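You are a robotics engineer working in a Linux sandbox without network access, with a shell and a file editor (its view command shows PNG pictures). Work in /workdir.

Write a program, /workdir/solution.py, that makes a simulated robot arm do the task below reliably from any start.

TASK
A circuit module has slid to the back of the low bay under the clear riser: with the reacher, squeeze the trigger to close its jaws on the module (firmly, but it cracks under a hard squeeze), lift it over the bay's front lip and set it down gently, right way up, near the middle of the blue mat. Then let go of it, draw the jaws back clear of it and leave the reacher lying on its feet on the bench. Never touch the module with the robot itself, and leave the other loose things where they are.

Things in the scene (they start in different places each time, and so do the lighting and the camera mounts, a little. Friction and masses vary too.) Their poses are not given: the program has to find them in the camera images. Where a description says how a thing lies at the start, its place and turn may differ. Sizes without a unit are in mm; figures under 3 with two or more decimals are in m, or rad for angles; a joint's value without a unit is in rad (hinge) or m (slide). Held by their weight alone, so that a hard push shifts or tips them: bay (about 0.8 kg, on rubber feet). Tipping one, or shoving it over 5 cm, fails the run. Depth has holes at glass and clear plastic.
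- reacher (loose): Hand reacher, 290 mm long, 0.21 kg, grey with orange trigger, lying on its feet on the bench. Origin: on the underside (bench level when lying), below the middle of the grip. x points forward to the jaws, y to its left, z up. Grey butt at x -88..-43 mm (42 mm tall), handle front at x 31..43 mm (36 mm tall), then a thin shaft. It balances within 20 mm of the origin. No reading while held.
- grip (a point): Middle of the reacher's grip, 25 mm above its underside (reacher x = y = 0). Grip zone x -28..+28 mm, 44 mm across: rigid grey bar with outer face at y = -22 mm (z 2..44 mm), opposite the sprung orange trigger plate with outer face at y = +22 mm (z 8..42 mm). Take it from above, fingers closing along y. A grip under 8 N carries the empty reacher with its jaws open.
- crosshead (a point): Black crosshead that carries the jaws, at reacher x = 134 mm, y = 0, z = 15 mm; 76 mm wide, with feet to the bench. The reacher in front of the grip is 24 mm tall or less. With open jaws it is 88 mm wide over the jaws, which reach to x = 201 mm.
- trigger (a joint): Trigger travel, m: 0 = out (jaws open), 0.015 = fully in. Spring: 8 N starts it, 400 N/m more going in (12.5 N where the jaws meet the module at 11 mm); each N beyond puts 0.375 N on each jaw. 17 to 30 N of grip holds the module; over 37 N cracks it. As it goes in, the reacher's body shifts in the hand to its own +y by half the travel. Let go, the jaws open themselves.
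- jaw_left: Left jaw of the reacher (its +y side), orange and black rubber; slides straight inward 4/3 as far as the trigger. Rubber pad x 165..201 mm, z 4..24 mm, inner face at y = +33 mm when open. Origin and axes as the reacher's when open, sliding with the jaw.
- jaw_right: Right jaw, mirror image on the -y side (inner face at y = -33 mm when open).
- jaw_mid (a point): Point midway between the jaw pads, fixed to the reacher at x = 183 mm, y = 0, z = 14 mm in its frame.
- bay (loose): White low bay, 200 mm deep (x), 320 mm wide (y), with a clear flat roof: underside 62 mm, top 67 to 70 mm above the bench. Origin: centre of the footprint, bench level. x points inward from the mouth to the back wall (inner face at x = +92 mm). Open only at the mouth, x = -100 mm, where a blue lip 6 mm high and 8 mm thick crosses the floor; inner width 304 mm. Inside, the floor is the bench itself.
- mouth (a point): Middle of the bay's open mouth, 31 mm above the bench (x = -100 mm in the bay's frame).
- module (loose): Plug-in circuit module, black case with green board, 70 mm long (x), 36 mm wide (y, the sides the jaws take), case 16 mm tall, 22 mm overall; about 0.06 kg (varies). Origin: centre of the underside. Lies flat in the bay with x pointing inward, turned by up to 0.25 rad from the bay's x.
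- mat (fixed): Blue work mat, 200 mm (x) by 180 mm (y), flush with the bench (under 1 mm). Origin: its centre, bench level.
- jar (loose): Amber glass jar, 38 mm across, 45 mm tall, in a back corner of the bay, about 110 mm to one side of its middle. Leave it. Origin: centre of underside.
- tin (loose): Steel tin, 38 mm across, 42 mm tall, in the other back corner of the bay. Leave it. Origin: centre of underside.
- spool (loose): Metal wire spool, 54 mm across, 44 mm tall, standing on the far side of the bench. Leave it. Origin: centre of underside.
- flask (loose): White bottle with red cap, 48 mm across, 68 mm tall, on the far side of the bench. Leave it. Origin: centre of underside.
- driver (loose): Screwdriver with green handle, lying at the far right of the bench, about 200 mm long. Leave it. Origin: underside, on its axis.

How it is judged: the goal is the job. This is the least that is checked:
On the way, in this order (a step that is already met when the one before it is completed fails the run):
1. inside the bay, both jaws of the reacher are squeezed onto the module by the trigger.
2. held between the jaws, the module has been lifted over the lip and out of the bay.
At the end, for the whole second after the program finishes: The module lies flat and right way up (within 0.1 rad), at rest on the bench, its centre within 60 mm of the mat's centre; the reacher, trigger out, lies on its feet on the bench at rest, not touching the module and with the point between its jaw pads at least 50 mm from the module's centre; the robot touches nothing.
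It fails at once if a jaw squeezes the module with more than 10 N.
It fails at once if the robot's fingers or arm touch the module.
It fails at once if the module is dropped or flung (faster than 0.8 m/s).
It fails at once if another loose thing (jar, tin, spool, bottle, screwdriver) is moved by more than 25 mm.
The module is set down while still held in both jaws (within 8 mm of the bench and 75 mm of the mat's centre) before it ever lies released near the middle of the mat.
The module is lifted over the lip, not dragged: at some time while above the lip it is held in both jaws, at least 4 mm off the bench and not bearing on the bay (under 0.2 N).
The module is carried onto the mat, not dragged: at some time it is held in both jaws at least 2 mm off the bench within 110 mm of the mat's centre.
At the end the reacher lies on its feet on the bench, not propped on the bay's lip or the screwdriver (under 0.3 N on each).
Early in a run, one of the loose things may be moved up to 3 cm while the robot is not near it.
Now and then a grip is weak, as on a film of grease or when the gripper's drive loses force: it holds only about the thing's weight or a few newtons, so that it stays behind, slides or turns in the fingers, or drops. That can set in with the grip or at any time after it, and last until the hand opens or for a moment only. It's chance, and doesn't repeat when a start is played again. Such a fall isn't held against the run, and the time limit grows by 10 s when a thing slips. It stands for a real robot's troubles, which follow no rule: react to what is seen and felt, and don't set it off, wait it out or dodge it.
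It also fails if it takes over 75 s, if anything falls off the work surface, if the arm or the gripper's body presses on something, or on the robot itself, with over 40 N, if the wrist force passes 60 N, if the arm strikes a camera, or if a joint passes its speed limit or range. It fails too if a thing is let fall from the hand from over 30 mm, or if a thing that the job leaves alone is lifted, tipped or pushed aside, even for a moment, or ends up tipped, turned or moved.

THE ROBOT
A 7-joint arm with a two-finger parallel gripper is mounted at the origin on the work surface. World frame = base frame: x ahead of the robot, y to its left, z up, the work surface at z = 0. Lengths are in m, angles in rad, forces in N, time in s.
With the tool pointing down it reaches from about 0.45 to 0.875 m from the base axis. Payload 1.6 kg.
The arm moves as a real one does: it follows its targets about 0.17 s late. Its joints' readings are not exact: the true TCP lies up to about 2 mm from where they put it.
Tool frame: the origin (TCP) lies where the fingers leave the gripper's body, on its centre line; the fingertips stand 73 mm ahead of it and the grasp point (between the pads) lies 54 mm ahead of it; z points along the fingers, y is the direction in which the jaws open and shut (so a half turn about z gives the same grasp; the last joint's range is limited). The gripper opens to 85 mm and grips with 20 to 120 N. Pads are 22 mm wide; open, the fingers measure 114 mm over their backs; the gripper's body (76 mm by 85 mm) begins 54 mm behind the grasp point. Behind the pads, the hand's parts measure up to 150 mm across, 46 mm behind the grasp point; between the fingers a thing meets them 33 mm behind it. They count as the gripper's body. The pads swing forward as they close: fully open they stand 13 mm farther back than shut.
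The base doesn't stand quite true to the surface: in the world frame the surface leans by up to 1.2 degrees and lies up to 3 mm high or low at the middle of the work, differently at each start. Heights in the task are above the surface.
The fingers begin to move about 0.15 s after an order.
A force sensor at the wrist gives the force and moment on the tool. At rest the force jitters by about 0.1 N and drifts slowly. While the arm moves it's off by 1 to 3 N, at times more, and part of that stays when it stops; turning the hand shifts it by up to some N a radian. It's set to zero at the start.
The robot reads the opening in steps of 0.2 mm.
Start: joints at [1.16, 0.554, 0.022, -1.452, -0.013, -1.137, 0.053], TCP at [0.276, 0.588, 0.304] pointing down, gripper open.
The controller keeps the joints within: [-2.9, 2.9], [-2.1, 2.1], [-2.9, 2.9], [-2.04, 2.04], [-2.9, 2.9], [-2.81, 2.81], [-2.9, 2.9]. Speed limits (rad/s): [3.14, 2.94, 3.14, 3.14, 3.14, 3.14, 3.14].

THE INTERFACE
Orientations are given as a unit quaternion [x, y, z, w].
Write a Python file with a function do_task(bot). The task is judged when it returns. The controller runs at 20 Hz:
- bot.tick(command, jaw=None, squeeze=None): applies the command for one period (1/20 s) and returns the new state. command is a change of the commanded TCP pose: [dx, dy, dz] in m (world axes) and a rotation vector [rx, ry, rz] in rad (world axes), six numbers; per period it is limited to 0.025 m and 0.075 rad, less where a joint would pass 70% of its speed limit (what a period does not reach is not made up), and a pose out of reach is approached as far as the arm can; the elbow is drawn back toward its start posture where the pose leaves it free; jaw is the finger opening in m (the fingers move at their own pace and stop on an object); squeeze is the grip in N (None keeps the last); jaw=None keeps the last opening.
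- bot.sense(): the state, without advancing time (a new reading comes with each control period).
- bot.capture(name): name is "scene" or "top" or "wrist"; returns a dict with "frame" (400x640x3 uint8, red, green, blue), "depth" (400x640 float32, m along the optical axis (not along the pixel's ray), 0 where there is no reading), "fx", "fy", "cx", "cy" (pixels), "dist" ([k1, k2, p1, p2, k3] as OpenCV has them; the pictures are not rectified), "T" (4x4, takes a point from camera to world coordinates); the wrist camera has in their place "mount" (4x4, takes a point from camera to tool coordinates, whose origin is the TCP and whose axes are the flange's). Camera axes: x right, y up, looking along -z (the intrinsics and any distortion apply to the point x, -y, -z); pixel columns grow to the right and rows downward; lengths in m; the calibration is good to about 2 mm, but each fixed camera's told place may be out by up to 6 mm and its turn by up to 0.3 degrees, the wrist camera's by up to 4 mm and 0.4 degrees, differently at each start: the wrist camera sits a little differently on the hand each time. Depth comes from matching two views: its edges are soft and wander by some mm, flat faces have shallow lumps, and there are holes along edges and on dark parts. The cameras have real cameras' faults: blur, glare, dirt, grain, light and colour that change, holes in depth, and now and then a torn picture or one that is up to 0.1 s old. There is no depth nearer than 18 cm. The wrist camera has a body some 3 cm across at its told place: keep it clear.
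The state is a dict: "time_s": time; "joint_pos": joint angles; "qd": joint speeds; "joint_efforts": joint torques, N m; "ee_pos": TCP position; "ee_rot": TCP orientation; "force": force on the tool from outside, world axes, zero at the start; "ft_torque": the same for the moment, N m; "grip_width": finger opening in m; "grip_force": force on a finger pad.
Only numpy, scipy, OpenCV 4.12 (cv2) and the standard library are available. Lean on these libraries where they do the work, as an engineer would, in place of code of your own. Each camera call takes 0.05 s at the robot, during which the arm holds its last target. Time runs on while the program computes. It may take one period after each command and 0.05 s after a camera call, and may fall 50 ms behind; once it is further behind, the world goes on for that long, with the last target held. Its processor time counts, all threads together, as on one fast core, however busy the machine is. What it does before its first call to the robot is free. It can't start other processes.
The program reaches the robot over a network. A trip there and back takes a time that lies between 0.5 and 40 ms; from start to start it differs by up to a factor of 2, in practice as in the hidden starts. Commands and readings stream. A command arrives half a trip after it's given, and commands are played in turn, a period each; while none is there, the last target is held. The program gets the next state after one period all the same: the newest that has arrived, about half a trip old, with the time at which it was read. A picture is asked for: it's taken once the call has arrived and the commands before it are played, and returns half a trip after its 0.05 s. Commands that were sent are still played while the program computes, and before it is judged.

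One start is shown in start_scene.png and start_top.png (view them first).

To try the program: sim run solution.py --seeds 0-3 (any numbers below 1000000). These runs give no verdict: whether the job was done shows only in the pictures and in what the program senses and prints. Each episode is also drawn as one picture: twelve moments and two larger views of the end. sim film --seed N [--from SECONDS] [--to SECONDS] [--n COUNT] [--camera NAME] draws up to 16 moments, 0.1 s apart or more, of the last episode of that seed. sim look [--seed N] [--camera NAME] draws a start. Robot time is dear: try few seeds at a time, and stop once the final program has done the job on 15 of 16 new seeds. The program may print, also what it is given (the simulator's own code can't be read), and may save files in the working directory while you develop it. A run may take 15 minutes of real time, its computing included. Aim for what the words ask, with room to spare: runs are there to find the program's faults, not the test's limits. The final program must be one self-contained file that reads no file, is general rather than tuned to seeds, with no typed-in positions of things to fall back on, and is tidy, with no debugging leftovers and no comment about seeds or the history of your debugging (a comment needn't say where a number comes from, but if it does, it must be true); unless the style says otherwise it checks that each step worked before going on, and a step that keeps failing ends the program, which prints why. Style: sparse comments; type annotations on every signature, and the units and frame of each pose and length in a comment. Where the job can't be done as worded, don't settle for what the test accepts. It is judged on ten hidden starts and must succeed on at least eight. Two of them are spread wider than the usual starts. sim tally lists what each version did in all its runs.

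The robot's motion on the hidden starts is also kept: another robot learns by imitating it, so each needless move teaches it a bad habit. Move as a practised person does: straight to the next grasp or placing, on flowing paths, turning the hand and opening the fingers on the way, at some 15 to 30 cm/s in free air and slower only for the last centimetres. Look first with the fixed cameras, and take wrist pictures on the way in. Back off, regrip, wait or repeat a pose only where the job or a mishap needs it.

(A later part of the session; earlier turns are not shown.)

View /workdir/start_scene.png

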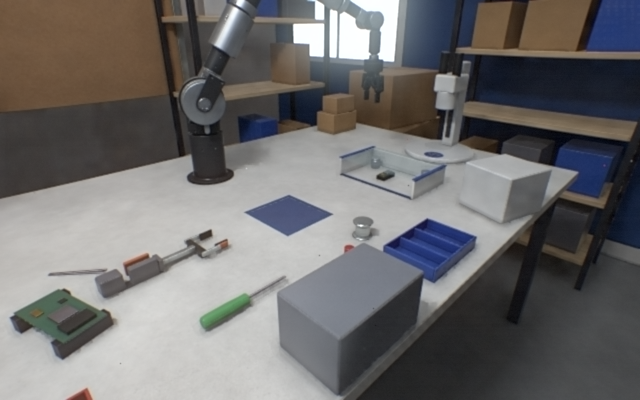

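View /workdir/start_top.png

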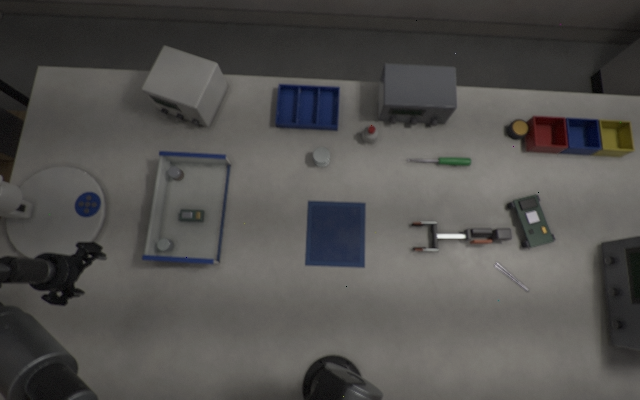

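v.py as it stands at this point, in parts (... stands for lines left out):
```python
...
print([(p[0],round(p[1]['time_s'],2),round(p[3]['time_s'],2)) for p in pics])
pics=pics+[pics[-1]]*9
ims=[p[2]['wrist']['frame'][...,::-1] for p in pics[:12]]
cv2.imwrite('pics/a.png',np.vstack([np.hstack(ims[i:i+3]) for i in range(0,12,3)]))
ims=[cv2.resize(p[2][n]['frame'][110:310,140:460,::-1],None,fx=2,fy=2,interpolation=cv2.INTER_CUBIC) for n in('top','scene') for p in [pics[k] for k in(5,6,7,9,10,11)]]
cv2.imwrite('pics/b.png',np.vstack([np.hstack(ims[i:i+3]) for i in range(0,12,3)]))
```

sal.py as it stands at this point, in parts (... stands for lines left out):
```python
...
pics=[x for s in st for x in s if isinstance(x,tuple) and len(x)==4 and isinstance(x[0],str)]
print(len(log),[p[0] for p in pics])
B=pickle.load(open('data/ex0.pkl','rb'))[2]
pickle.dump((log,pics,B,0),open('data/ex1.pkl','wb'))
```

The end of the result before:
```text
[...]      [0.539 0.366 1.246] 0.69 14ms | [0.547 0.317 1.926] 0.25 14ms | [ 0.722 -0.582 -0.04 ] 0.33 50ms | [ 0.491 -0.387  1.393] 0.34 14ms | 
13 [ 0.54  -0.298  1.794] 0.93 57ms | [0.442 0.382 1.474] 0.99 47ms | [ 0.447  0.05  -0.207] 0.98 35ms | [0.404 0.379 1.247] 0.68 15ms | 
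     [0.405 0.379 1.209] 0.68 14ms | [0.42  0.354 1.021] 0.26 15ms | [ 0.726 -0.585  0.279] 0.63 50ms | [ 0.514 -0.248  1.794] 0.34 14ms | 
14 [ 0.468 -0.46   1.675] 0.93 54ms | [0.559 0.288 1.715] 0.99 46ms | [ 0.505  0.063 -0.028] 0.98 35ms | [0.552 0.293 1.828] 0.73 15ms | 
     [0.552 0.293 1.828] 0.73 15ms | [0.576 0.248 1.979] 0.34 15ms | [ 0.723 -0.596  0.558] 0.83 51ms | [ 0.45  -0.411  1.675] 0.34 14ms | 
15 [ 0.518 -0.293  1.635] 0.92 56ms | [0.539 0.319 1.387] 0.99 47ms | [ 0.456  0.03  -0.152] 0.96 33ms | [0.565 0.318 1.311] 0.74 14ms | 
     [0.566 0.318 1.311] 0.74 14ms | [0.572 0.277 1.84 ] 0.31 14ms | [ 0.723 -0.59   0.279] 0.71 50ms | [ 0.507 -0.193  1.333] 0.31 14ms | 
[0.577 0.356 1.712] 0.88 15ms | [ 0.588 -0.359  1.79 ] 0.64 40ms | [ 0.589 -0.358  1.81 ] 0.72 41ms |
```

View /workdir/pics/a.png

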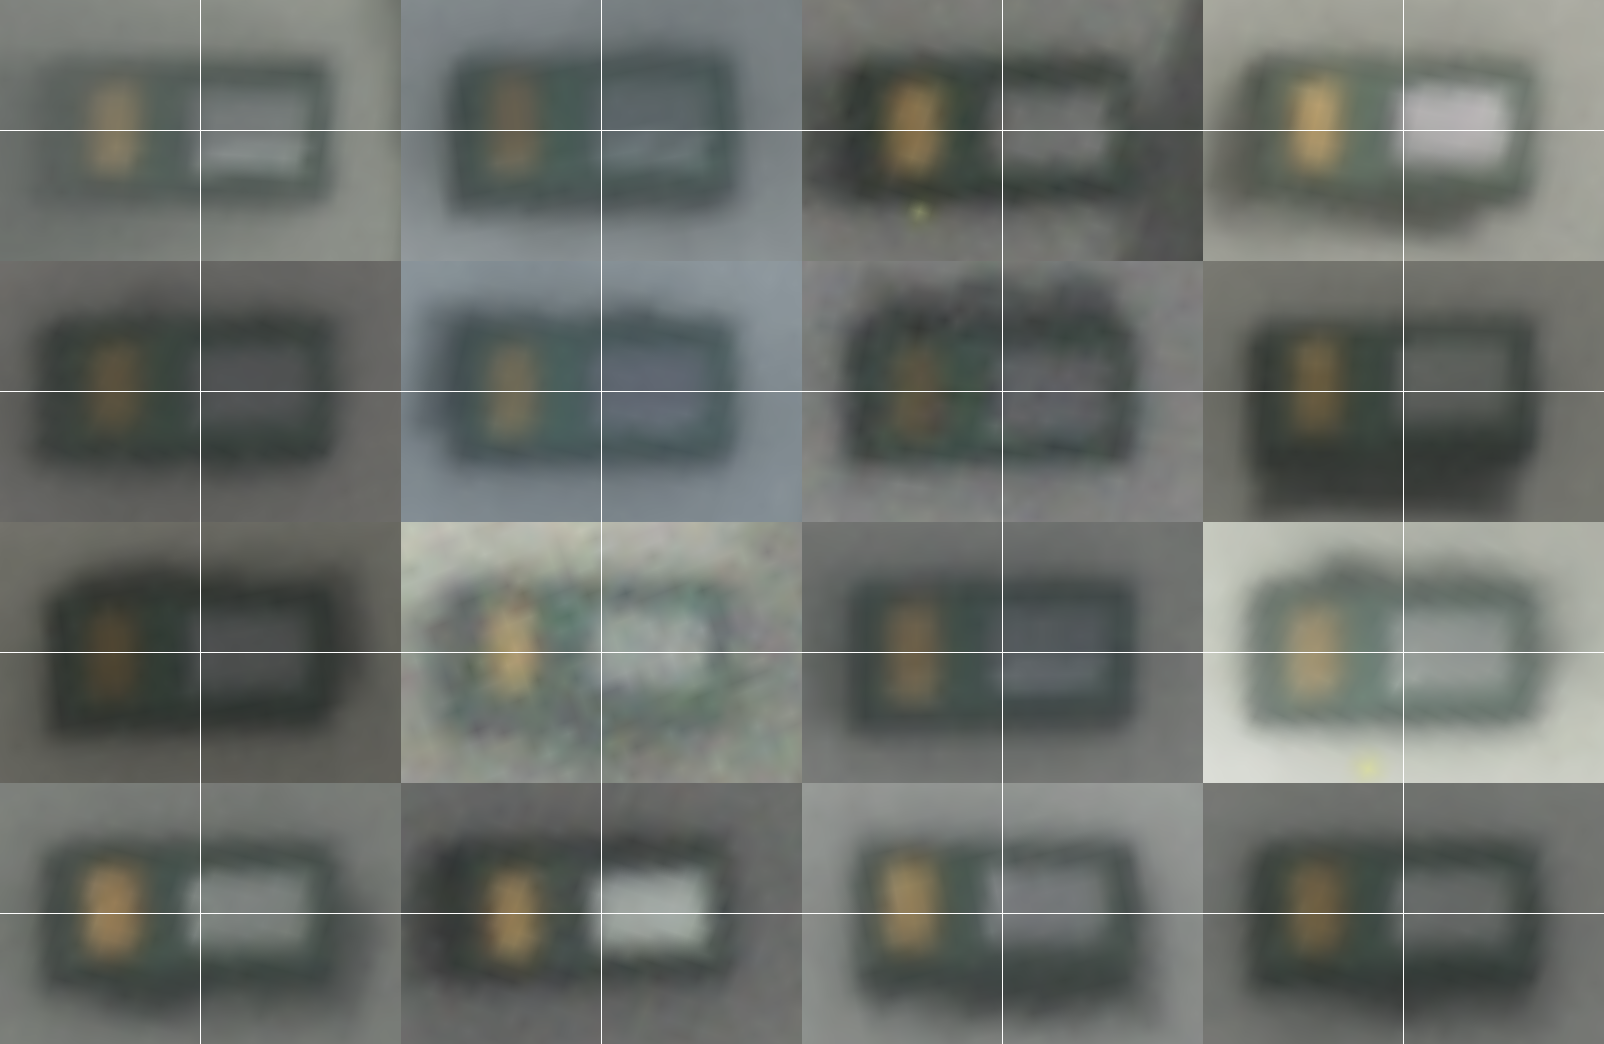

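```bash
cd /workdir; python3 - <<'E'
s=open('src/1.py').read()
s=s.replace("""        scores = np.array([score_of(chart, xy @ rot2(angle), cell) for angle in angles])
""","""        scores = np.array([score_of(chart, xy @ rot2(a) + [middle, 0], cell) for a in angles])
""")
s=s.replace("def overlap(blocks: Array, chart","def overlap(blocks: Array, least_seen: float, chart").replace("0.3 * np.sum(shape","least_seen * np.sum(shape")
s=s.replace("    rim = 0.016  # m of","    # xy: m, the thing's frame; cell: m; least_seen: share of the thing that must be in sight.\n    rim = 0.016  # m of")
s=s.replace("""partial(overlap, REACHER), REACHER,
                         guess,""","""partial(overlap, REACHER, view.least_seen),
                         REACHER, guess,""")
s=s.replace("""partial(overlap, blocks), blocks,
                         guess,""","""partial(overlap, blocks, view.least_seen),
                         blocks, guess,""")
s=s.replace(""",
                      flat | (np.ndim(shift) > 0))""",", flat)")
s=s.replace("""        self.rays = pixel_rays(tuple(self.k.ravel()), tuple(self.dist))
""","""        self.rays = pixel_rays(tuple(self.k.ravel()), tuple(self.dist))
        self.close_up = "mount" in shot
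        self.least_seen = 0.25 if self.close_up else 0.7
""")
s=s.replace(""", turn: float,
                 cells: tuple[float, ...], stride: int) -> Optional[Pose]:
    # shift: +-m along the guess's axes; turn: +-rad; cells: m.
""",""", turn: float) -> Optional[Pose]:
    # shift: +-m along the guess's axes; turn: +-rad; cells: m.
    stride, cells = (2, (0.008, 0.002)) if view.close_up else (1, (0.012, 0.004))
""").replace("MODULE_GREEN * 0.8","MODULE_GREEN")
open('src/1.py','w').write(s)
E
cat > src/2.py <<'E'


def handle_patch(view: View, margin: int) -> Array:
    """Edges of the held reacher's handle front, from a view placed in the reacher's frame."""
    middle = np.array([0.029, -0.005, 0.0])  # m, m, rad, reacher frame
    grey = view.rectify(view.rgb, 0.04, middle, np.array([72, 60]) + margin + 12, PATCH_CELL)
    grey = np.log(grey.mean(2, dtype=np.float32) + 15)
    return (cv2.GaussianBlur(grey, (0, 0), 2) - cv2.GaussianBlur(grey, (0, 0), 6))[12:-12, 12:-12]


def handle_shift(view: View, reference: Array) -> float:
    # How far the handle has moved in the hand since the reference patch, m.
    margin = 40
    scores = cv2.matchTemplate(handle_patch(view, margin), reference, cv2.TM_CCOEFF_NORMED)
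    _, score, _, where = cv2.minMaxLoc(scores)
    return np.hypot(*np.subtract(where, margin)) * PATCH_CELL if score > 0.4 else np.inf


def trigger_edge(view: View, expected: float) -> float:
    # y of the orange trigger's outer face, seen and expected: m, reacher frame.
    strip = view.rectify(view.rgb, 0.038, np.array([0.01, expected, 0]), np.array([40, 32]),
                         PATCH_CELL).mean(1)
    orange = (strip[:, 0] - strip[:, 2]) / (strip[:, 0] + strip[:, 2] + 10)
    drop = orange[:-4] - orange[4:]
    return expected + (drop.argmax() - 30) * PATCH_CELL if drop.max() > 0.08 else expected


# ---------------------------------------------------------------- planning

HOLD_X = 0.189       # m, reacher frame: the held module's centre, clear of the crosshead
DRAW_BACK = 0.075    # m along the reacher's -x
INNER_REACH = 0.432  # m from the base axis, with the elbow swung out
EASY_REACH = 0.495   # m from the base axis, with the elbow upright
# Discs [x, y, radius] that cover the reacher and the fingers: m, reacher frame.
FOOTPRINT = np.array([[-0.068, -0.005, 0.028], [0, 0.03, 0.028], [0, -0.03, 0.028],
                      [0.07, 0, 0.025], [0.14, 0, 0.046], [0.19, 0, 0.046]])


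def bay_obstacles(bay: Pose) -> Array:
    # Walls and the things in the back corners, m: bay frame here, returned in the bench frame.
    t = np.linspace(-1, 1, 41)
    ring = 0.03 * np.c_[np.cos(np.pi * t), np.sin(np.pi * t)]
    side = np.r_[np.c_[0.1 * t, np.full_like(t, 0.154)], ring + [0.06, 0.11]]
    return to_bench(bay, np.r_[side, side * [1, -1]])


def plan_carry(start: Pose, target: Pose, obstacles: Array, picking: bool) -> Array:
    """Reacher Poses along a smooth path that brings the jaws onto the target.

    The reacher turns away from the target's yaw as far as reach and obstacles demand.
    """
    tree = cKDTree(obstacles)  # m, bench frame
    basis = BPoly(np.eye(6)[:, None, :], [0, 1])(np.linspace(0, 1, 25))
    first = ahead(start, HOLD_X)
    last = np.r_[target[:2], first[2] + wrap(target[2] - first[2])]

    def knots(free: Array) -> Array:
        # Control Poses of the hold point.
        return np.vstack([first, free[:-1].reshape(-1, 3), np.r_[last[:2], free[-1]]])

    def carried(poses: Array, xy: Array) -> Array:
        # xy: m, reacher frame -> m, bench frame, for each Pose of the hold point.
        z = np.exp(1j * poses[:, 2:]) * (xy[:, 0] - HOLD_X + 1j * xy[:, 1])
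        return poses[:, None, :2] + np.dstack([z.real, z.imag])

    def residuals(free: Array) -> Array:
        control = knots(free)
        poses = basis @ control
        if not picking:
            poses = np.vstack([poses, ahead(poses[-1], -DRAW_BACK)])
        radius = np.hypot(*carried(poses, np.zeros((1, 2)))[:, 0].T)
        gap = tree.query(carried(poses, FOOTPRINT), distance_upper_bound=0.1)[0] - FOOTPRINT[:, 2]
        ends = carried(control, np.array([[0, 0], [HOLD_X, 0]]))
        return np.r_[np.diff(ends, axis=0).ravel(), 0.7 * np.diff(ends, 2, axis=0).ravel(),
                     25 * (INNER_REACH - radius).clip(0), 0.35 * (EASY_REACH - radius).clip(0),
                     12 * (0.025 - gap).clip(0).ravel(),
                     picking * 1.2 * (control[-1, 2] - last[2]),
                     picking * 2.0 * to_local(last, control[-2, :2])[1]]

    straight = np.r_[np.linspace(first, last, 6)[1:-1].ravel(), last[2]]
    poses = basis @ knots(least_squares(residuals, straight, ftol=1e-3, max_nfev=40).x)
    return np.array([ahead(pose, -HOLD_X) for pose in poses])


def plan_flight(start: Pose, end: Pose) -> Array:
    """Poses along a shallow arc around the base."""
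    t = np.linspace(0, 1, 25)[:, None]
    middle = (start[:2] + end[:2]) / 2  # m, bench frame
    bulge = middle * max((EASY_REACH + 0.045) / np.hypot(*middle) - 1, 0)
    change = np.r_[end[:2] - start[:2], wrap(end[2] - start[2])]
    return start + t * change + 4 * t * (1 - t) * np.r_[bulge, 0]


# ---------------------------------------------------------------- moving

DT = 0.05
LAG = 0.22             # s from a command to the reading that shows it
CAPTURE_HOLD = 0.07    # s for which a camera call holds the target
GRASP_AHEAD = 0.054    # m, tool frame: TCP to grasp point
GRASP_HEIGHT = 0.027   # m, reacher frame: z of the grasp point
GRIP_WIDTH = 0.044     # m across the grip with the trigger out
TRAVEL = 0.012         # m of trigger travel with the module squeezed
PAD_SWING = 0.12       # m that the pads advance per m that they close
DOWN = np.diag([1.0, -1.0, -1.0])
# A posture gives the hand by the reacher it holds, or would hold: Pose, height of the
# underside (m, bench frame), pitch and roll (rad, bench frame), finger opening (m).
POSE, LIFT, TILT, JAW = slice(0, 3), 3, slice(4, 6), 6


@dataclass
class Stroke:
    """One eased change of posture. Strokes that overlap in time add up to a flowing move."""
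    start: float
    duration: float
    path: Callable[[float], Array]
    ramp: float = 0.7

    def offset(self, time: float) -> Array:
        ramp = min(self.ramp, self.duration / 2)
        t = np.clip(time - self.start, 0, self.duration)
        rise, fall = min(t, ramp), max(t - self.duration + ramp, 0)
        eased = ramp / np.pi * (np.sin(np.pi * fall / ramp) - np.sin(np.pi * rise / ramp))
        return self.path((t - (rise + fall - eased) / 2) / (self.duration - ramp))


def tool_on_reacher(jaw: float) -> Array:
    # 4x4, m: tool frame -> reacher frame, at a finger opening of `jaw` m.
    travel = np.clip(GRIP_WIDTH - jaw, 0, TRAVEL)
    return transform(DOWN, [0, -travel / 2, GRASP_HEIGHT + GRASP_AHEAD + PAD_SWING * travel])


def transform(rotation: Array, position: ArrayLike) -> Array:
    # position: m, in the frame that the 4x4 result maps to.
    return np.vstack([np.c_[rotation, position], [0, 0, 0, 1]])


class Arm:
    """Plays strokes and watches the wrist force and the grip meanwhile."""

    def __init__(self, bot: Any, bench: Array) -> None:
        self.bot, self.bench = bot, bench  # 4x4, m: bench frame -> world frame
        self.state = bot.sense()
        self.sent = self.tool()
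        self.origin = self.measured()
        self.trim = np.zeros(7)
        self.strokes: list[Stroke] = []
        self.trail = [self.origin]
        self.loads = [self.load()]
        self.clock = 0.0
        self.squeeze = 24.0
        self.least_grip = 0.0
        self.guarded = True

    def tool(self) -> Array:
        # 4x4, m: tool frame -> world frame, as read.
        return transform(Rotation.from_quat(self.state["ee_rot"]).as_matrix(), self.state["ee_pos"])

    def measured(self) -> Array:
        jaw = self.state["grip_width"]
        held = np.linalg.inv(self.bench) @ self.tool() @ np.linalg.inv(tool_on_reacher(jaw))
        yaw, pitch, roll = Rotation.from_matrix(held[:3, :3]).as_euler("ZYX")
        return np.array([held[0, 3], held[1, 3], yaw, held[2, 3], pitch, roll, jaw])

    def load(self) -> Array:
        # Force (N, world axes) and the moment that pitches the reacher (N m).
        return np.r_[self.state["force"], self.tool()[:3, 1] @ self.state["ft_torque"]]

    def posture(self, time: float = np.inf) -> Array:
        return self.origin + sum(stroke.offset(time) for stroke in self.strokes)

    def remaining(self) -> float:
        return max([s.start + s.duration for s in self.strokes], default=0.0) - self.clock

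    def move(self, part: int | slice, value: ArrayLike, duration: float, delay: float = 0.0,
             ramp: float = 0.7) -> None:
        change = np.zeros((2, 7))
        change[1, part] = value - self.posture()[part]
        change[1, 2] = wrap(change[1, 2])
        self.strokes.append(Stroke(self.clock + max(delay, 0), duration,
                                   make_interp_spline([0, 1], change, k=1), ramp))

    def follow(self, poses: Array, speed: float, delay: float = 0.0) -> float:
        """Queues a path of Poses at `speed` m/s; returns the time until its end."""
        steps = np.diff(poses, axis=0)
        radius = np.hypot(*poses[:, :2].T).clip(None, EASY_REACH)
        # Turning, and swinging the elbow close to the base, count as extra length, m.
        length = np.r_[0, np.cumsum(np.linalg.norm(
            np.c_[steps * [1, 1, 0.25], 2 * np.diff(radius)], axis=1) + 1e-6)]
        change = np.c_[poses - poses[0], np.zeros((len(poses), 4))]
        duration = length[-1] / speed + 0.7
        self.strokes.append(Stroke(self.clock + delay, duration,
                                   make_interp_spline(length / length[-1], change)))
        return delay + duration

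    def halt(self) -> None:
        self.origin, self.strokes = self.posture(self.clock), []

    def step(self) -> None:
        self.clock += DT
        wanted = self.posture(self.clock)
        x, y, yaw, lift, pitch, roll, jaw = wanted + self.trim
        held = transform(Rotation.from_euler("ZYX", [yaw, pitch, roll]).as_matrix(), [x, y, lift])
        target = self.bench @ held @ tool_on_reacher(jaw)
        turn = Rotation.from_matrix(target[:3, :3] @ self.sent[:3, :3].T).as_rotvec()
        self.state = self.bot.tick(np.r_[target[:3, 3] - self.sent[:3, 3], turn],
                                   jaw=float(jaw), squeeze=self.squeeze)
        self.sent = target

        # Make up what the controller dropped, along the coordinates that are at rest.
        self.trail = self.trail[-7:] + [wanted]
        tolerance = np.array([0.0015, 0.0015, 0.005, 0.002, 0.005, 0.005, np.inf])
        error = wanted - self.measured()
        self.trim += 0.12 * error * (np.ptp(self.trail, axis=0) < tolerance) \
            * (abs(error) > tolerance)

        self.loads = self.loads[-29:] + [self.load()]
        push = np.mean(self.loads[-2:], axis=0) - np.median(self.loads, axis=0)
        if self.guarded and (np.hypot(*push[:2]) > 8 or push[2] > 22):
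            raise Mishap("the hand or the reacher ran into something")
        if self.state["grip_force"] < self.least_grip:
            raise Mishap("the grip gave way")

    def run(self, duration: float) -> None:
        for _ in range(round(duration / DT)):
            self.step()

    def capture(self, camera: str) -> dict[str, Any]:
        """Takes a picture, spreading the time it holds the arm over the steps around it."""
        if self.remaining() > 0:
            self.clock += CAPTURE_HOLD / 2
            self.step()
            self.clock += CAPTURE_HOLD / 2
        shot = self.bot.capture(camera)
        self.state = self.bot.sense()
        return shot

    def touch_down(self, speed: float) -> float:
        """Sinks at `speed` m/s until the load is borne; returns that height, m, bench frame."""
        depth = 0.014  # m
        self.move(LIFT, self.posture()[LIFT] - depth, depth / speed, ramp=0.1)
        while self.remaining() > 0:
            self.step()
            change = self.loads[-1] - np.median(self.loads[-9:-1], axis=0)
            if change[2] > 2.0 or abs(change[3]) > 0.11:
                self.halt()
                self.origin[LIFT] = self.measured()[LIFT] + 0.0003
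                return self.origin[LIFT]
        raise Mishap("the bench was not felt")
E
cat > src/3.py <<'E'


# ---------------------------------------------------------------- the job

# Finger openings, m: clear of the grip, carrying with the jaws open, squeezing the trigger.
JAW_FREE, JAW_CARRY, JAW_SQUEEZE = 0.070, 0.0424, 0.027
# Heights of the reacher's underside, m, bench frame.
LIFT_NEAR, LIFT_CARRY, LIFT_CLEAR, LIFT_HOVER, LIFT_SURVEY = 0.005, 0.021, 0.065, 0.10, 0.20
ATTEMPTS = 5


def fixed_view(shot: dict[str, Any]) -> tuple[View, Array]:
    """A fixed camera's view, placed over the bench as it sees it, and that plane."""
    view = View(shot, shot["T"])
    plane = view.plane()
    if plane is None:
        raise Mishap("a fixed camera does not show the bench")
    view.place = np.linalg.inv(bench_frame(plane)) @ view.place
    return view, plane


class Job:
    reacher: Pose
    bay: Pose
    mat: Pose
    module: Pose
    obstacles: Array  # points, m, bench frame

    def __init__(self, bot: Any) -> None:
        """Finds the bench and the things on it with the fixed cameras."""
        top, plane = fixed_view(bot.capture("top"))
        self.reacher = find_reacher(top, WORK, WORK_HALF, np.pi)
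        self.bay = find_bay(top, WORK, WORK_HALF, np.pi / 2)
        self.mat = find_mat(top, WORK, WORK_HALF, np.pi / 2)
        if self.reacher is None or self.bay is None or self.mat is None:
            raise Mishap("the top camera does not show the reacher, the bay and the mat")
        if to_local(self.bay, self.mat[:2])[0] > 0:  # the mouth faces the mat
            self.bay[2] = wrap(self.bay[2] + np.pi)
        self.module = self.module_in_bay(top)
        self.obstacles = find_obstacles(top, self.reacher)

        slope = (plane[:2] + fixed_view(bot.capture("scene"))[1][:2]) / 2
        self.arm = Arm(bot, bench_frame(np.r_[slope, 0]))
        self.offsets: list[Array] = []  # wrist minus top sightings, m, bench frame
        self.module_close_up: Optional[Pose] = None
        self.handle: Optional[Array] = None
        self.merged = self.module_disturbed = self.placed = False

    def module_in_bay(self, view: View) -> Optional[Pose]:
        return find_module(view, self.bay, (0.07, 0.11), 0.6)

    def wrist_view(self) -> View:
        shot = self.arm.capture("wrist")
        view = View(shot, np.linalg.inv(self.arm.bench) @ self.arm.tool() @ shot["mount"])
        z = view.cloud()[::5, ::5, 2][view.depth[::5, ::5] > 0]
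        if np.sum(abs(z) < 0.015) > 500:
            view.place[2, 3] -= np.median(z[abs(z) < 0.015])
        return view

    def hand_view(self) -> View:
        shot = self.arm.capture("wrist")
        return View(shot, tool_on_reacher(self.arm.state["grip_width"]) @ shot["mount"])

    def fly_until(self, target: Pose, lead: float) -> None:
        # Goes on until the target is less than `lead` m behind the hand, along the hand's x.
        arm = self.arm
        while arm.remaining() > 1.5 and to_local(arm.measured()[POSE], target[:2])[0] < -lead:
            arm.step()

    def fly_in(self) -> None:
        """Sweeps to the reacher, photographing the module, the mat and the reacher in passing."""
        arm = self.arm
        duration = arm.follow(plan_flight(arm.posture()[POSE], self.reacher), 0.27)
        arm.move(TILT, 0, 2.0)
        arm.move(LIFT, 0, 2.4, duration - 1.65)
        arm.move(JAW, JAW_FREE, 1.0, duration - 1.0)

        self.fly_until(self.bay if self.module is None else self.module, 0.06)
        self.module_close_up = self.module_in_bay(self.wrist_view())
        if self.module_close_up is None:
            arm.run(0.15)
            self.module_close_up = self.module_in_bay(self.wrist_view())

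        self.fly_until(self.mat, 0.05)
        mat = find_mat(self.wrist_view(), self.mat, 0.04, 0.05)
        if mat is not None:
            self.offsets.append(mat[:2] - self.mat[:2])

        self.fly_until(self.reacher, 0.14)
        reacher = find_reacher(self.wrist_view(), self.reacher, 0.06, 0.35)
        if reacher is not None:
            self.offsets.append(reacher[:2] - self.reacher[:2])
            self.reacher = reacher
            arm.move(POSE, reacher, 0.8)

    def take_reacher(self) -> None:
        """Ends the descent on the grip and closes just enough to carry, with the jaws open."""
        arm = self.arm
        while arm.posture(arm.clock)[LIFT] > LIFT_HOVER + 0.001:
            arm.step()
        reacher = find_reacher(self.wrist_view(), self.reacher, 0.045, 0.25)
        if reacher is None:
            raise Mishap("the reacher is not under the hand")
        self.reacher = reacher
        arm.move(POSE, reacher, 0.45)
        arm.move(JAW, JAW_CARRY, 0.7, arm.remaining() - 0.35)
        arm.run(arm.remaining())
        top = None if self.merged else fixed_view(arm.capture("top"))[0]
        arm.run(LAG)
        if arm.state["grip_force"] < 5 or abs(arm.state["grip_width"] - JAW_CARRY) > 0.0025:
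            raise Mishap("the fingers did not take the reacher's grip")
        arm.least_grip = 4.0
        view = self.hand_view()
        self.handle = handle_patch(view, 0)
        if top is not None:
            face = arm.state["grip_width"] - GRIP_WIDTH / 2  # m, reacher frame
            self.merge_sightings(top, rot2(reacher[2])[:, 1] * (trigger_edge(view, face) - face))

    def merge_sightings(self, top: View, wrist_error: Array) -> None:
        """Corrects the top camera by the wrist camera, and allows for a thing having moved."""
        # wrist_error and all offsets: m, bench frame.
        bay = find_bay(top, self.bay, 0.04, 0.2)
        self.bay = self.bay if bay is None else bay
        sightings = [m for m in (self.module, self.module_in_bay(top)) if m is not None]
        close_up = self.module_close_up
        offsets = [o for o in self.offsets if np.hypot(*o) < 0.022] or [np.zeros(2)]
        if close_up is not None and sightings:
            own = close_up[:2] - np.array(sightings)[:, :2]
            offsets.append(own[np.linalg.norm(own - offsets[0], axis=1).argmin()])
        offset = np.median(offsets if len(offsets) != 2 else offsets + [np.zeros(2)], axis=0)
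        module = sightings[-1] + np.r_[offset, 0] if sightings else close_up
        if module is None:
            self.module, self.module_disturbed, self.merged = self.bay, True, True
            raise Mishap("the module has not been seen")
        if close_up is not None and apart(close_up, module) < 0.007 \
                and abs(close_up[2] - module[2]) < 0.12:
            module = close_up
        self.module = module - np.r_[wrist_error, 0]
        self.bay, self.mat = np.array([self.bay, self.mat]) + np.r_[offset - wrist_error, 0]
        self.obstacles = np.r_[self.obstacles, find_obstacles(top, self.reacher)] + offset
        self.merged = True

    def check_handle(self) -> None:
        # A second picture rules out a torn one. The limit is in m.
        if all(handle_shift(self.hand_view(), self.handle) > 0.0016 for _ in range(2)):
            raise Mishap("the reacher slipped in the fingers")

    def carry(self, target: Pose, picking: bool) -> None:
        """Lifts the reacher, takes its jaws over the lip to the target, and lowers it there."""
        arm = self.arm
        obstacles = np.r_[self.obstacles, bay_obstacles(self.bay)]
        path = plan_carry(arm.posture()[POSE], target, obstacles, picking)
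        arm.move(LIFT, LIFT_CARRY, 0.55)
        duration = arm.follow(path, 0.22 if picking else 0.19, 0.25)
        arm.move(LIFT, LIFT_NEAR, 0.6, duration - 0.3)

        # The grip is looked at once lifted, at the lip, and whenever the load seems to drop.
        gate = -0.19 if picking else -0.06  # x of the hold point, m, bay frame
        arm.run(0.55)
        self.check_handle()
        checked, load, passed = arm.clock, np.median(arm.loads[-4:], axis=0), False
        while arm.remaining() > 0.15:
            arm.step()
            hold = ahead(arm.measured()[POSE], HOLD_X)
            if not picking:
                self.module = hold
            self.module_disturbed |= apart(hold, self.module) < 0.08
            at_lip = not passed and (to_local(self.bay, hold[:2])[0] > gate) == picking
            lighter = np.mean(arm.loads[-6:], axis=0)[2] - load[2] > 1.4
            if at_lip or (lighter and arm.clock > checked + 0.6):
                self.check_handle()
                checked, passed = arm.clock, passed or at_lip
        self.check_handle()

    def grip_module(self) -> None:
        arm = self.arm
        self.carry(self.module, picking=True)
        arm.move(LIFT, arm.touch_down(0.008) + 0.0012, 0.15)
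        arm.move(JAW, JAW_SQUEEZE, 0.8, ramp=0.2)
        arm.run(arm.remaining() + 0.15)
        if not 0.0303 < arm.state["grip_width"] < 0.0365 or arm.state["grip_force"] < 17:
            raise Mishap("the jaws did not close on the module")
        arm.least_grip = 14.0
        self.handle = handle_patch(self.hand_view(), 0)

    def place_module(self) -> None:
        arm = self.arm
        spot = to_local(self.bay, self.mat[:2])  # m, bay frame
        spot[0] = min(spot[0], -0.16)
        self.carry(np.r_[to_bench(self.bay, spot), self.module[2]], picking=False)
        if arm.state["grip_width"] < 0.0303:
            raise Mishap("the module fell out of the jaws")
        arm.touch_down(0.006)
        arm.least_grip = 4.0
        arm.move(JAW, JAW_CARRY, 0.6, ramp=0.2)
        self.placed = True
        arm.run(arm.remaining())

    def lay_down(self) -> None:
        """Draws the open jaws back off the module and leaves the reacher on the bench."""
        arm = self.arm
        start = arm.posture()
        arm.move(LIFT, start[LIFT] + 0.003, 0.3)
        arm.move(POSE, ahead(start[POSE], -DRAW_BACK), 1.0)
        arm.run(arm.remaining() - 0.1)
        arm.touch_down(0.008)
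        self.let_go(LIFT_CLEAR)
        arm.run(arm.remaining() + LAG)

    def let_go(self, lift: float) -> None:
        # Opens the fingers and starts to rise to `lift`, m, bench frame.
        arm = self.arm
        arm.least_grip, self.handle = 0.0, None
        self.reacher = arm.posture()[POSE]
        arm.move(JAW, JAW_FREE, 0.5)
        arm.run(0.35)
        arm.move(LIFT, lift, 0.45 + lift / 0.2)

    def confirm(self) -> None:
        view = fixed_view(self.arm.capture("scene"))[0]
        module = find_standing(view, MODULE, self.module, 0.03, 0.2)
        reacher = find_standing(view, REACHER, self.reacher, 0.03, 0.15)
        if module is None or reacher is None or not self.is_done(module, reacher):
            raise Mishap("the module and the reacher are not seen where they were left")

    def is_done(self, module: Pose, reacher: Pose) -> bool:
        return self.placed and apart(module, self.mat) < 0.045 \
            and apart(module, ahead(reacher, HOLD_X)) > 0.058

    def recover(self) -> None:
        """Sets down whatever is held, then rises and finds the reacher and the module anew."""
        arm = self.arm
        arm.halt()
        arm.guarded, arm.least_grip = False, 0.0
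        if arm.posture()[JAW] < GRIP_WIDTH + 0.005:
            arm.run(LAG)
            free = arm.loads[-1][2]
            arm.move(LIFT, 0.001, 0.2 + abs(arm.posture()[LIFT]) / 0.02, ramp=0.2)
            while arm.remaining() > 0 and arm.loads[-1][2] < free + 4:
                arm.step()
            arm.halt()
            arm.origin[LIFT] = arm.measured()[LIFT]
            self.let_go(LIFT_HOVER)
        else:
            arm.origin[LIFT] = arm.measured()[LIFT]
            arm.move(LIFT, max(LIFT_HOVER, arm.origin[LIFT]), 0.8)
        arm.run(0.5)
        arm.guarded = True

        if self.module_disturbed:
            self.hover_over(ahead(np.r_[self.module[:2], self.reacher[2]], -0.02))
            view = self.wrist_view()
            module = find_module(view, self.module, 0.11, 0.9)
            if module is None:
                raise Mishap("the module is not to be seen lying right way up")
            self.module, self.module_disturbed = module, False
            self.placed &= apart(module, self.mat) < 0.045
            arm.move(POSE, self.reacher, 0.7 + apart(module, self.reacher) / 0.25)
            arm.move(LIFT, LIFT_HOVER, arm.remaining())
        arm.run(arm.remaining() + 0.1)
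        reacher = find_reacher(self.wrist_view(), self.reacher, 0.08, 0.5)
        if reacher is None:
            self.hover_over(ahead(self.reacher, 0.05))
            reacher = find_reacher(self.wrist_view(), self.reacher, 0.16, 0.9)
        if reacher is None:
            raise Mishap("the reacher is not to be seen lying on its feet")
        self.reacher = reacher

    def hover_over(self, pose: Pose) -> None:
        arm = self.arm
        duration = 0.9 + apart(pose, arm.posture()) / 0.27
        arm.move(POSE, pose, duration)
        arm.move(LIFT, LIFT_SURVEY, duration)
        arm.run(arm.remaining() + LAG)

    def come_back(self) -> None:
        arm = self.arm
        travel = 0.4 + apart(self.reacher, arm.posture()) / 0.2
        arm.move(POSE, self.reacher, travel)
        arm.move(TILT, 0, travel)
        arm.move(JAW, JAW_FREE, travel)
        arm.move(LIFT, 0, 0.6 + arm.posture()[LIFT] / 0.13, travel - 0.6)

    def attempt(self, first: bool) -> None:
        if first:
            self.fly_in()
        else:
            self.recover()
            if self.placed and self.is_done(self.module, self.reacher):
                return
            self.come_back()
        self.take_reacher()
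        if not self.placed:
            self.grip_module()
            self.place_module()
        self.lay_down()
        self.confirm()


def do_task(bot: Any) -> None:
    job = None
    for _ in range(ATTEMPTS):
        try:
            first = job is None
            job = job or Job(bot)
            job.attempt(first)
            print("Done: the module is on the mat and the reacher lies clear of it.")
            return
        except Mishap as mishap:
            print(f"At {bot.sense()['time_s']:.1f} s: {mishap}.")
    print(f"Giving up: {ATTEMPTS} attempts failed, for the reasons above.")
E
python3 - <<'E'
s=open('src/1.py').read()
a=s.index("def find_reacher");b=s.index("def find_patch")
s=s[:a]+'''def find_standing(view: View, blocks: Array, guess: Pose, shift: ArrayLike,
                  turn: float) -> Optional[Pose]:
    """Finds a thing by its heights above the bench."""
    # shift: +-m along the guess's axes; turn: +-rad; cells: m.
    stride, cells = (2, (0.008, 0.002)) if view.close_up else (1, (0.012, 0.004))
    points = view.cloud()[::stride, ::stride][view.depth[::stride, ::stride] > 0]
    points = points[abs(points[:, 2]) < 0.06]
    pose, score = search(partial(height_map, points), partial(overlap, blocks, view.least_seen),
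                         blocks, guess, shift, turn, cells)
    return pose if score > 0.7 else None


'''+s[b:]
s=s.replace("MODULE_DARK =","MODULE = np.array([CASE + [0.018]])\nMODULE_DARK =").replace("The reacher's value is height, m.","REACHER and MODULE give heights, m.")
s=s.replace("# its half size, m, bench frame\n","# its half size, m, bench frame\nPATCH_CELL = 0.00025               # m per pixel in maps of the held reacher\n")
open('src/1.py','w').write(s)
import re
s=open('src/3.py').read()
s=re.sub(r"find_reacher\((top|self.wrist_view\(\)), ",r"find_standing(\1, REACHER, ",s)
s=s.replace("""        module = find_standing(view, MODULE""","""        view.least_seen = 0.25
        module = find_standing(view, MODULE""")
open('src/3.py','w').write(s)
E
cat src/[123].py > solution.py; rm -r src
cat > harness.py <<'E'

import pickle as _p, time as _t
np.set_printoptions(precision=4,suppress=True,linewidth=200)
_R=dict(log=[],pics=[],ev=[]);_B=[None]
def _say(*a):
    m='%.2f '%_B[0].sense()['time_s']+' '.join(str(x) for x in a);_R['ev'].append(m)
def _wrap(o,n,fmt):
    f=o[n] if isinstance(o,dict) else getattr(o,n)
    def g(*a,**k):
        t=_t.process_time();r=f(*a,**k);_say(n,fmt(a,r),'%dms'%((_t.process_time()-t)*1e3));return r
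    o.__setitem__(n,g) if isinstance(o,dict) else setattr(o,n,g)
_G=globals()
_wrap(_G,'search',lambda a,r:'%s %s %.2f'%([k for k in('REACHER','ROOF','MAT','MODULE','MODULE_GREEN') if _G[k] is a[2]][0],r[0],r[1]))
_wrap(_G,'handle_shift',lambda a,r:np.round(np.array(r)*1e3,2))
_wrap(_G,'trigger_edge',lambda a,r:round((r-a[1])*1e3,2))
_wrap(_G,'plan_carry',lambda a,r:'rmin %.3f dyaw %.2f end %s'%(np.hypot(*r[:,:2].T).min(),r[-1,2]-a[1][2],r[-1]))
_wrap(Arm,'touch_down',lambda a,r:'%.1f trim %s'%(r*1e3,np.round(a[0].trim*1e3,1)))
_wrap(Job,'merge_sightings',lambda a,r:(a[0].module,np.round(np.array(a[0].offsets)*1e3,1).tolist()))
_wrap(Job,'grip_module',lambda a,r:(round(a[0].arm.state['grip_width'],4),round(a[0].arm.state['grip_force'],1)))
class _Bot:
    def __init__(s,b): s.b=b;s.fault=None
    def sense(s): return s.b.sense()
    def tick(s,c,jaw=None,squeeze=None):
        jaw=_inject(s,jaw);r=s.b.tick(c,jaw=jaw,squeeze=squeeze);_R['log'].append((c,jaw,r));return r
    def capture(s,n):
        a=s.b.sense();c=s.b.capture(n);k=dict(c);k['depth']=c['depth'].astype(np.float16)
        if len(_R['pics'])<46:_R['pics'].append((n,a,k,s.b.sense()))
        return c
def _inject(s,jaw): return jaw
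_do=do_task
def do_task(bot):
    _B[0]=bot;b=_Bot(bot)
    try:_do(b);b.capture('top')
    finally:
        h=int(abs(_R['pics'][0][2]['T']).sum()*1e6)%100000;print('log',h)
        _p.dump(_R,open(f'/workdir/data/r{h}.pkl','wb'))
E
cat > lg.py <<'E'
import pickle,sys
for h in sys.argv[1:]:
    print('==',h);print('\n'.join(pickle.load(open(f'/workdir/data/r{h}.pkl','rb'))['ev']))
E
cat > t2.py <<'E'
from solution import *
import pickle,time
from u import load
np.set_printoptions(precision=3,suppress=True,linewidth=200)
ims=[]
for i in range(16):
    d=load(i)
    class B:
        sense=lambda s:d['state']
        capture=lambda s,n:d[n]
    t=time.process_time();j=Job(B());t1=time.process_time();ob=np.r_[j.obstacles,bay_obstacles(j.bay)]
    p=plan_carry(j.reacher,j.module,ob,True);t2=time.process_time();q=plan_carry(p[-1],j.mat,ob,False);t3=time.process_time()
    tr=cKDTree(ob);cl=lambda P:min((tr.query(to_bench(x,FOOTPRINT[:,:2]))[0]-FOOTPRINT[:,2]).min() for x in P)
    print(i,j.reacher,'dyaw %.2f rmin %.3f %.3f clear %.3f %.3f endyaw %.2f'%(p[-1,2]-j.module[2],np.hypot(*p[:,:2].T).min(),np.hypot(*q[:,:2].T).min(),cl(p),cl(q),q[-1,2]),np.diff([t,t1,t2,t3]))
    im=np.full((300,480,3),255,np.uint8);px=lambda x:(int(240-x[1]*450),int(430-x[0]*450))
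    for o in ob: cv2.circle(im,px(o),1,(0,0,0))
    cv2.circle(im,px([0,0]),int(.43*450),(200,200,200))
    for P,c in((p,(255,0,0)),(q,(0,0,255))):
        for x in P[::12]: cv2.line(im,px(ahead(x,-.088)),px(ahead(x,.2)),c)
        for x in P: cv2.circle(im,px(x),1,c);cv2.circle(im,px(ahead(x,HOLD_X)),2,c)
    cv2.line(im,px(ahead(j.module,-.035)),px(ahead(j.module,.035)),(0,160,0),3);ims.append(im)
cv2.imwrite('pics/a.png',np.vstack([np.hstack(ims[i:i+4]) for i in range(0,16,4)]))
log,pics,B,_=pickle.load(open('data/ex1.pkl','rb'))
for tag,st,cs,_ in pics[4:]:
    c=cs['wrist'];v=View(c,tool_on_reacher(st['grip_width'])@c['mount'])
    if tag=='grip':ref=handle_patch(v,0)
    f=st['grip_width']-.022
    print(tag,handle_shift(v,ref),cv2.matchTemplate(handle_patch(v,40),ref,cv2.TM_CCOEFF_NORMED).max(),trigger_edge(v,f)-f)
E
python3 t2.py
```

View /workdir/pics/a.png

```text
0 [ 0.418 -0.297  1.555] dyaw 0.00 rmin 0.455 0.432 clear 0.012 0.012 endyaw -1.24 [0.183 0.027 0.029]
1 [ 0.558 -0.303  1.794] dyaw -0.00 rmin 0.583 0.606 clear 0.048 0.037 endyaw 2.33 [0.167 0.013 0.023]
2 [ 0.546 -0.228  1.635] dyaw 0.01 rmin 0.450 0.431 clear 0.029 0.021 endyaw -1.53 [0.167 0.014 0.074]
3 [ 0.601 -0.293  2.074] dyaw 0.01 rmin 0.452 0.432 clear 0.033 0.022 endyaw -1.13 [0.17  0.012 0.044]
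4 [ 0.488 -0.4    1.236] dyaw 0.01 rmin 0.489 0.534 clear 0.038 0.038 endyaw 1.95 [0.167 0.015 0.025]
5 [ 0.538 -0.373  1.555] dyaw 0.12 rmin 0.431 0.430 clear 0.045 -0.006 endyaw -1.72 [0.162 0.035 0.052]
6 [ 0.54  -0.256  1.675] dyaw 0.01 rmin 0.450 0.452 clear 0.032 0.032 endyaw 2.23 [0.166 0.014 0.039]
7 [ 0.575 -0.328  1.595] dyaw 0.00 rmin 0.534 0.456 clear 0.023 0.023 endyaw -1.30 [0.163 0.014 0.039]
8 [ 0.518 -0.222  1.276] dyaw 0.00 rmin 0.488 0.483 clear 0.036 0.036 endyaw 1.49 [0.163 0.012 0.023]
9 [ 0.558 -0.233  1.635] dyaw -0.00 rmin 0.512 0.431 clear 0.014 0.014 endyaw -1.16 [0.163 0.011 0.079]
10 [ 0.59  -0.382  1.356] dyaw 0.00 rmin 0.568 0.430 clear 0.025 0.020 endyaw -1.48 [0.166 0.017 0.059]
11 [ 0.44  -0.337  1.675] dyaw 0.14 rmin 0.430 0.430 clear 0.023 0.023 endyaw 1.71 [0.164 0.049 0.02 ]
12 [ 0.506 -0.382  1.356] dyaw 0.01 rmin 0.488 0.474 clear 0.032 0.032 endyaw 1.07 [0.166 0.013 0.021]
13 [ 0.529 -0.242  1.794] dyaw 0.25 rmin 0.429 0.428 clear 0.023 0.000 endyaw -2.39 [0.166 0.027 0.086]
14 [ 0.464 -0.405  1.675] dyaw -0.01 rmin 0.554 0.477 clear 0.029 -0.018 endyaw -2.06 [0.16  0.015 0.045]
15 [ 0.514 -0.236  1.635] dyaw 0.00 rmin 0.517 0.435 clear 0.025 0.023 endyaw -1.87 [0.158 0.012 0.056]
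grip 0.0 0.99993753 0.002999999999999999
lift 0.00025 0.8693846 0.002999999999999999
pre 0.00075 0.51671535 0.002999999999999999
in 0.0005 0.53290427 0.002999999999999999
sq 0.001 0.5720291 0.0032499999999999994
up 0.001 0.5876611 0.0032499999999999994
out 0.001 0.58245254 0.0032499999999999994
mat 0.001 0.5659588 0.0032499999999999994
```

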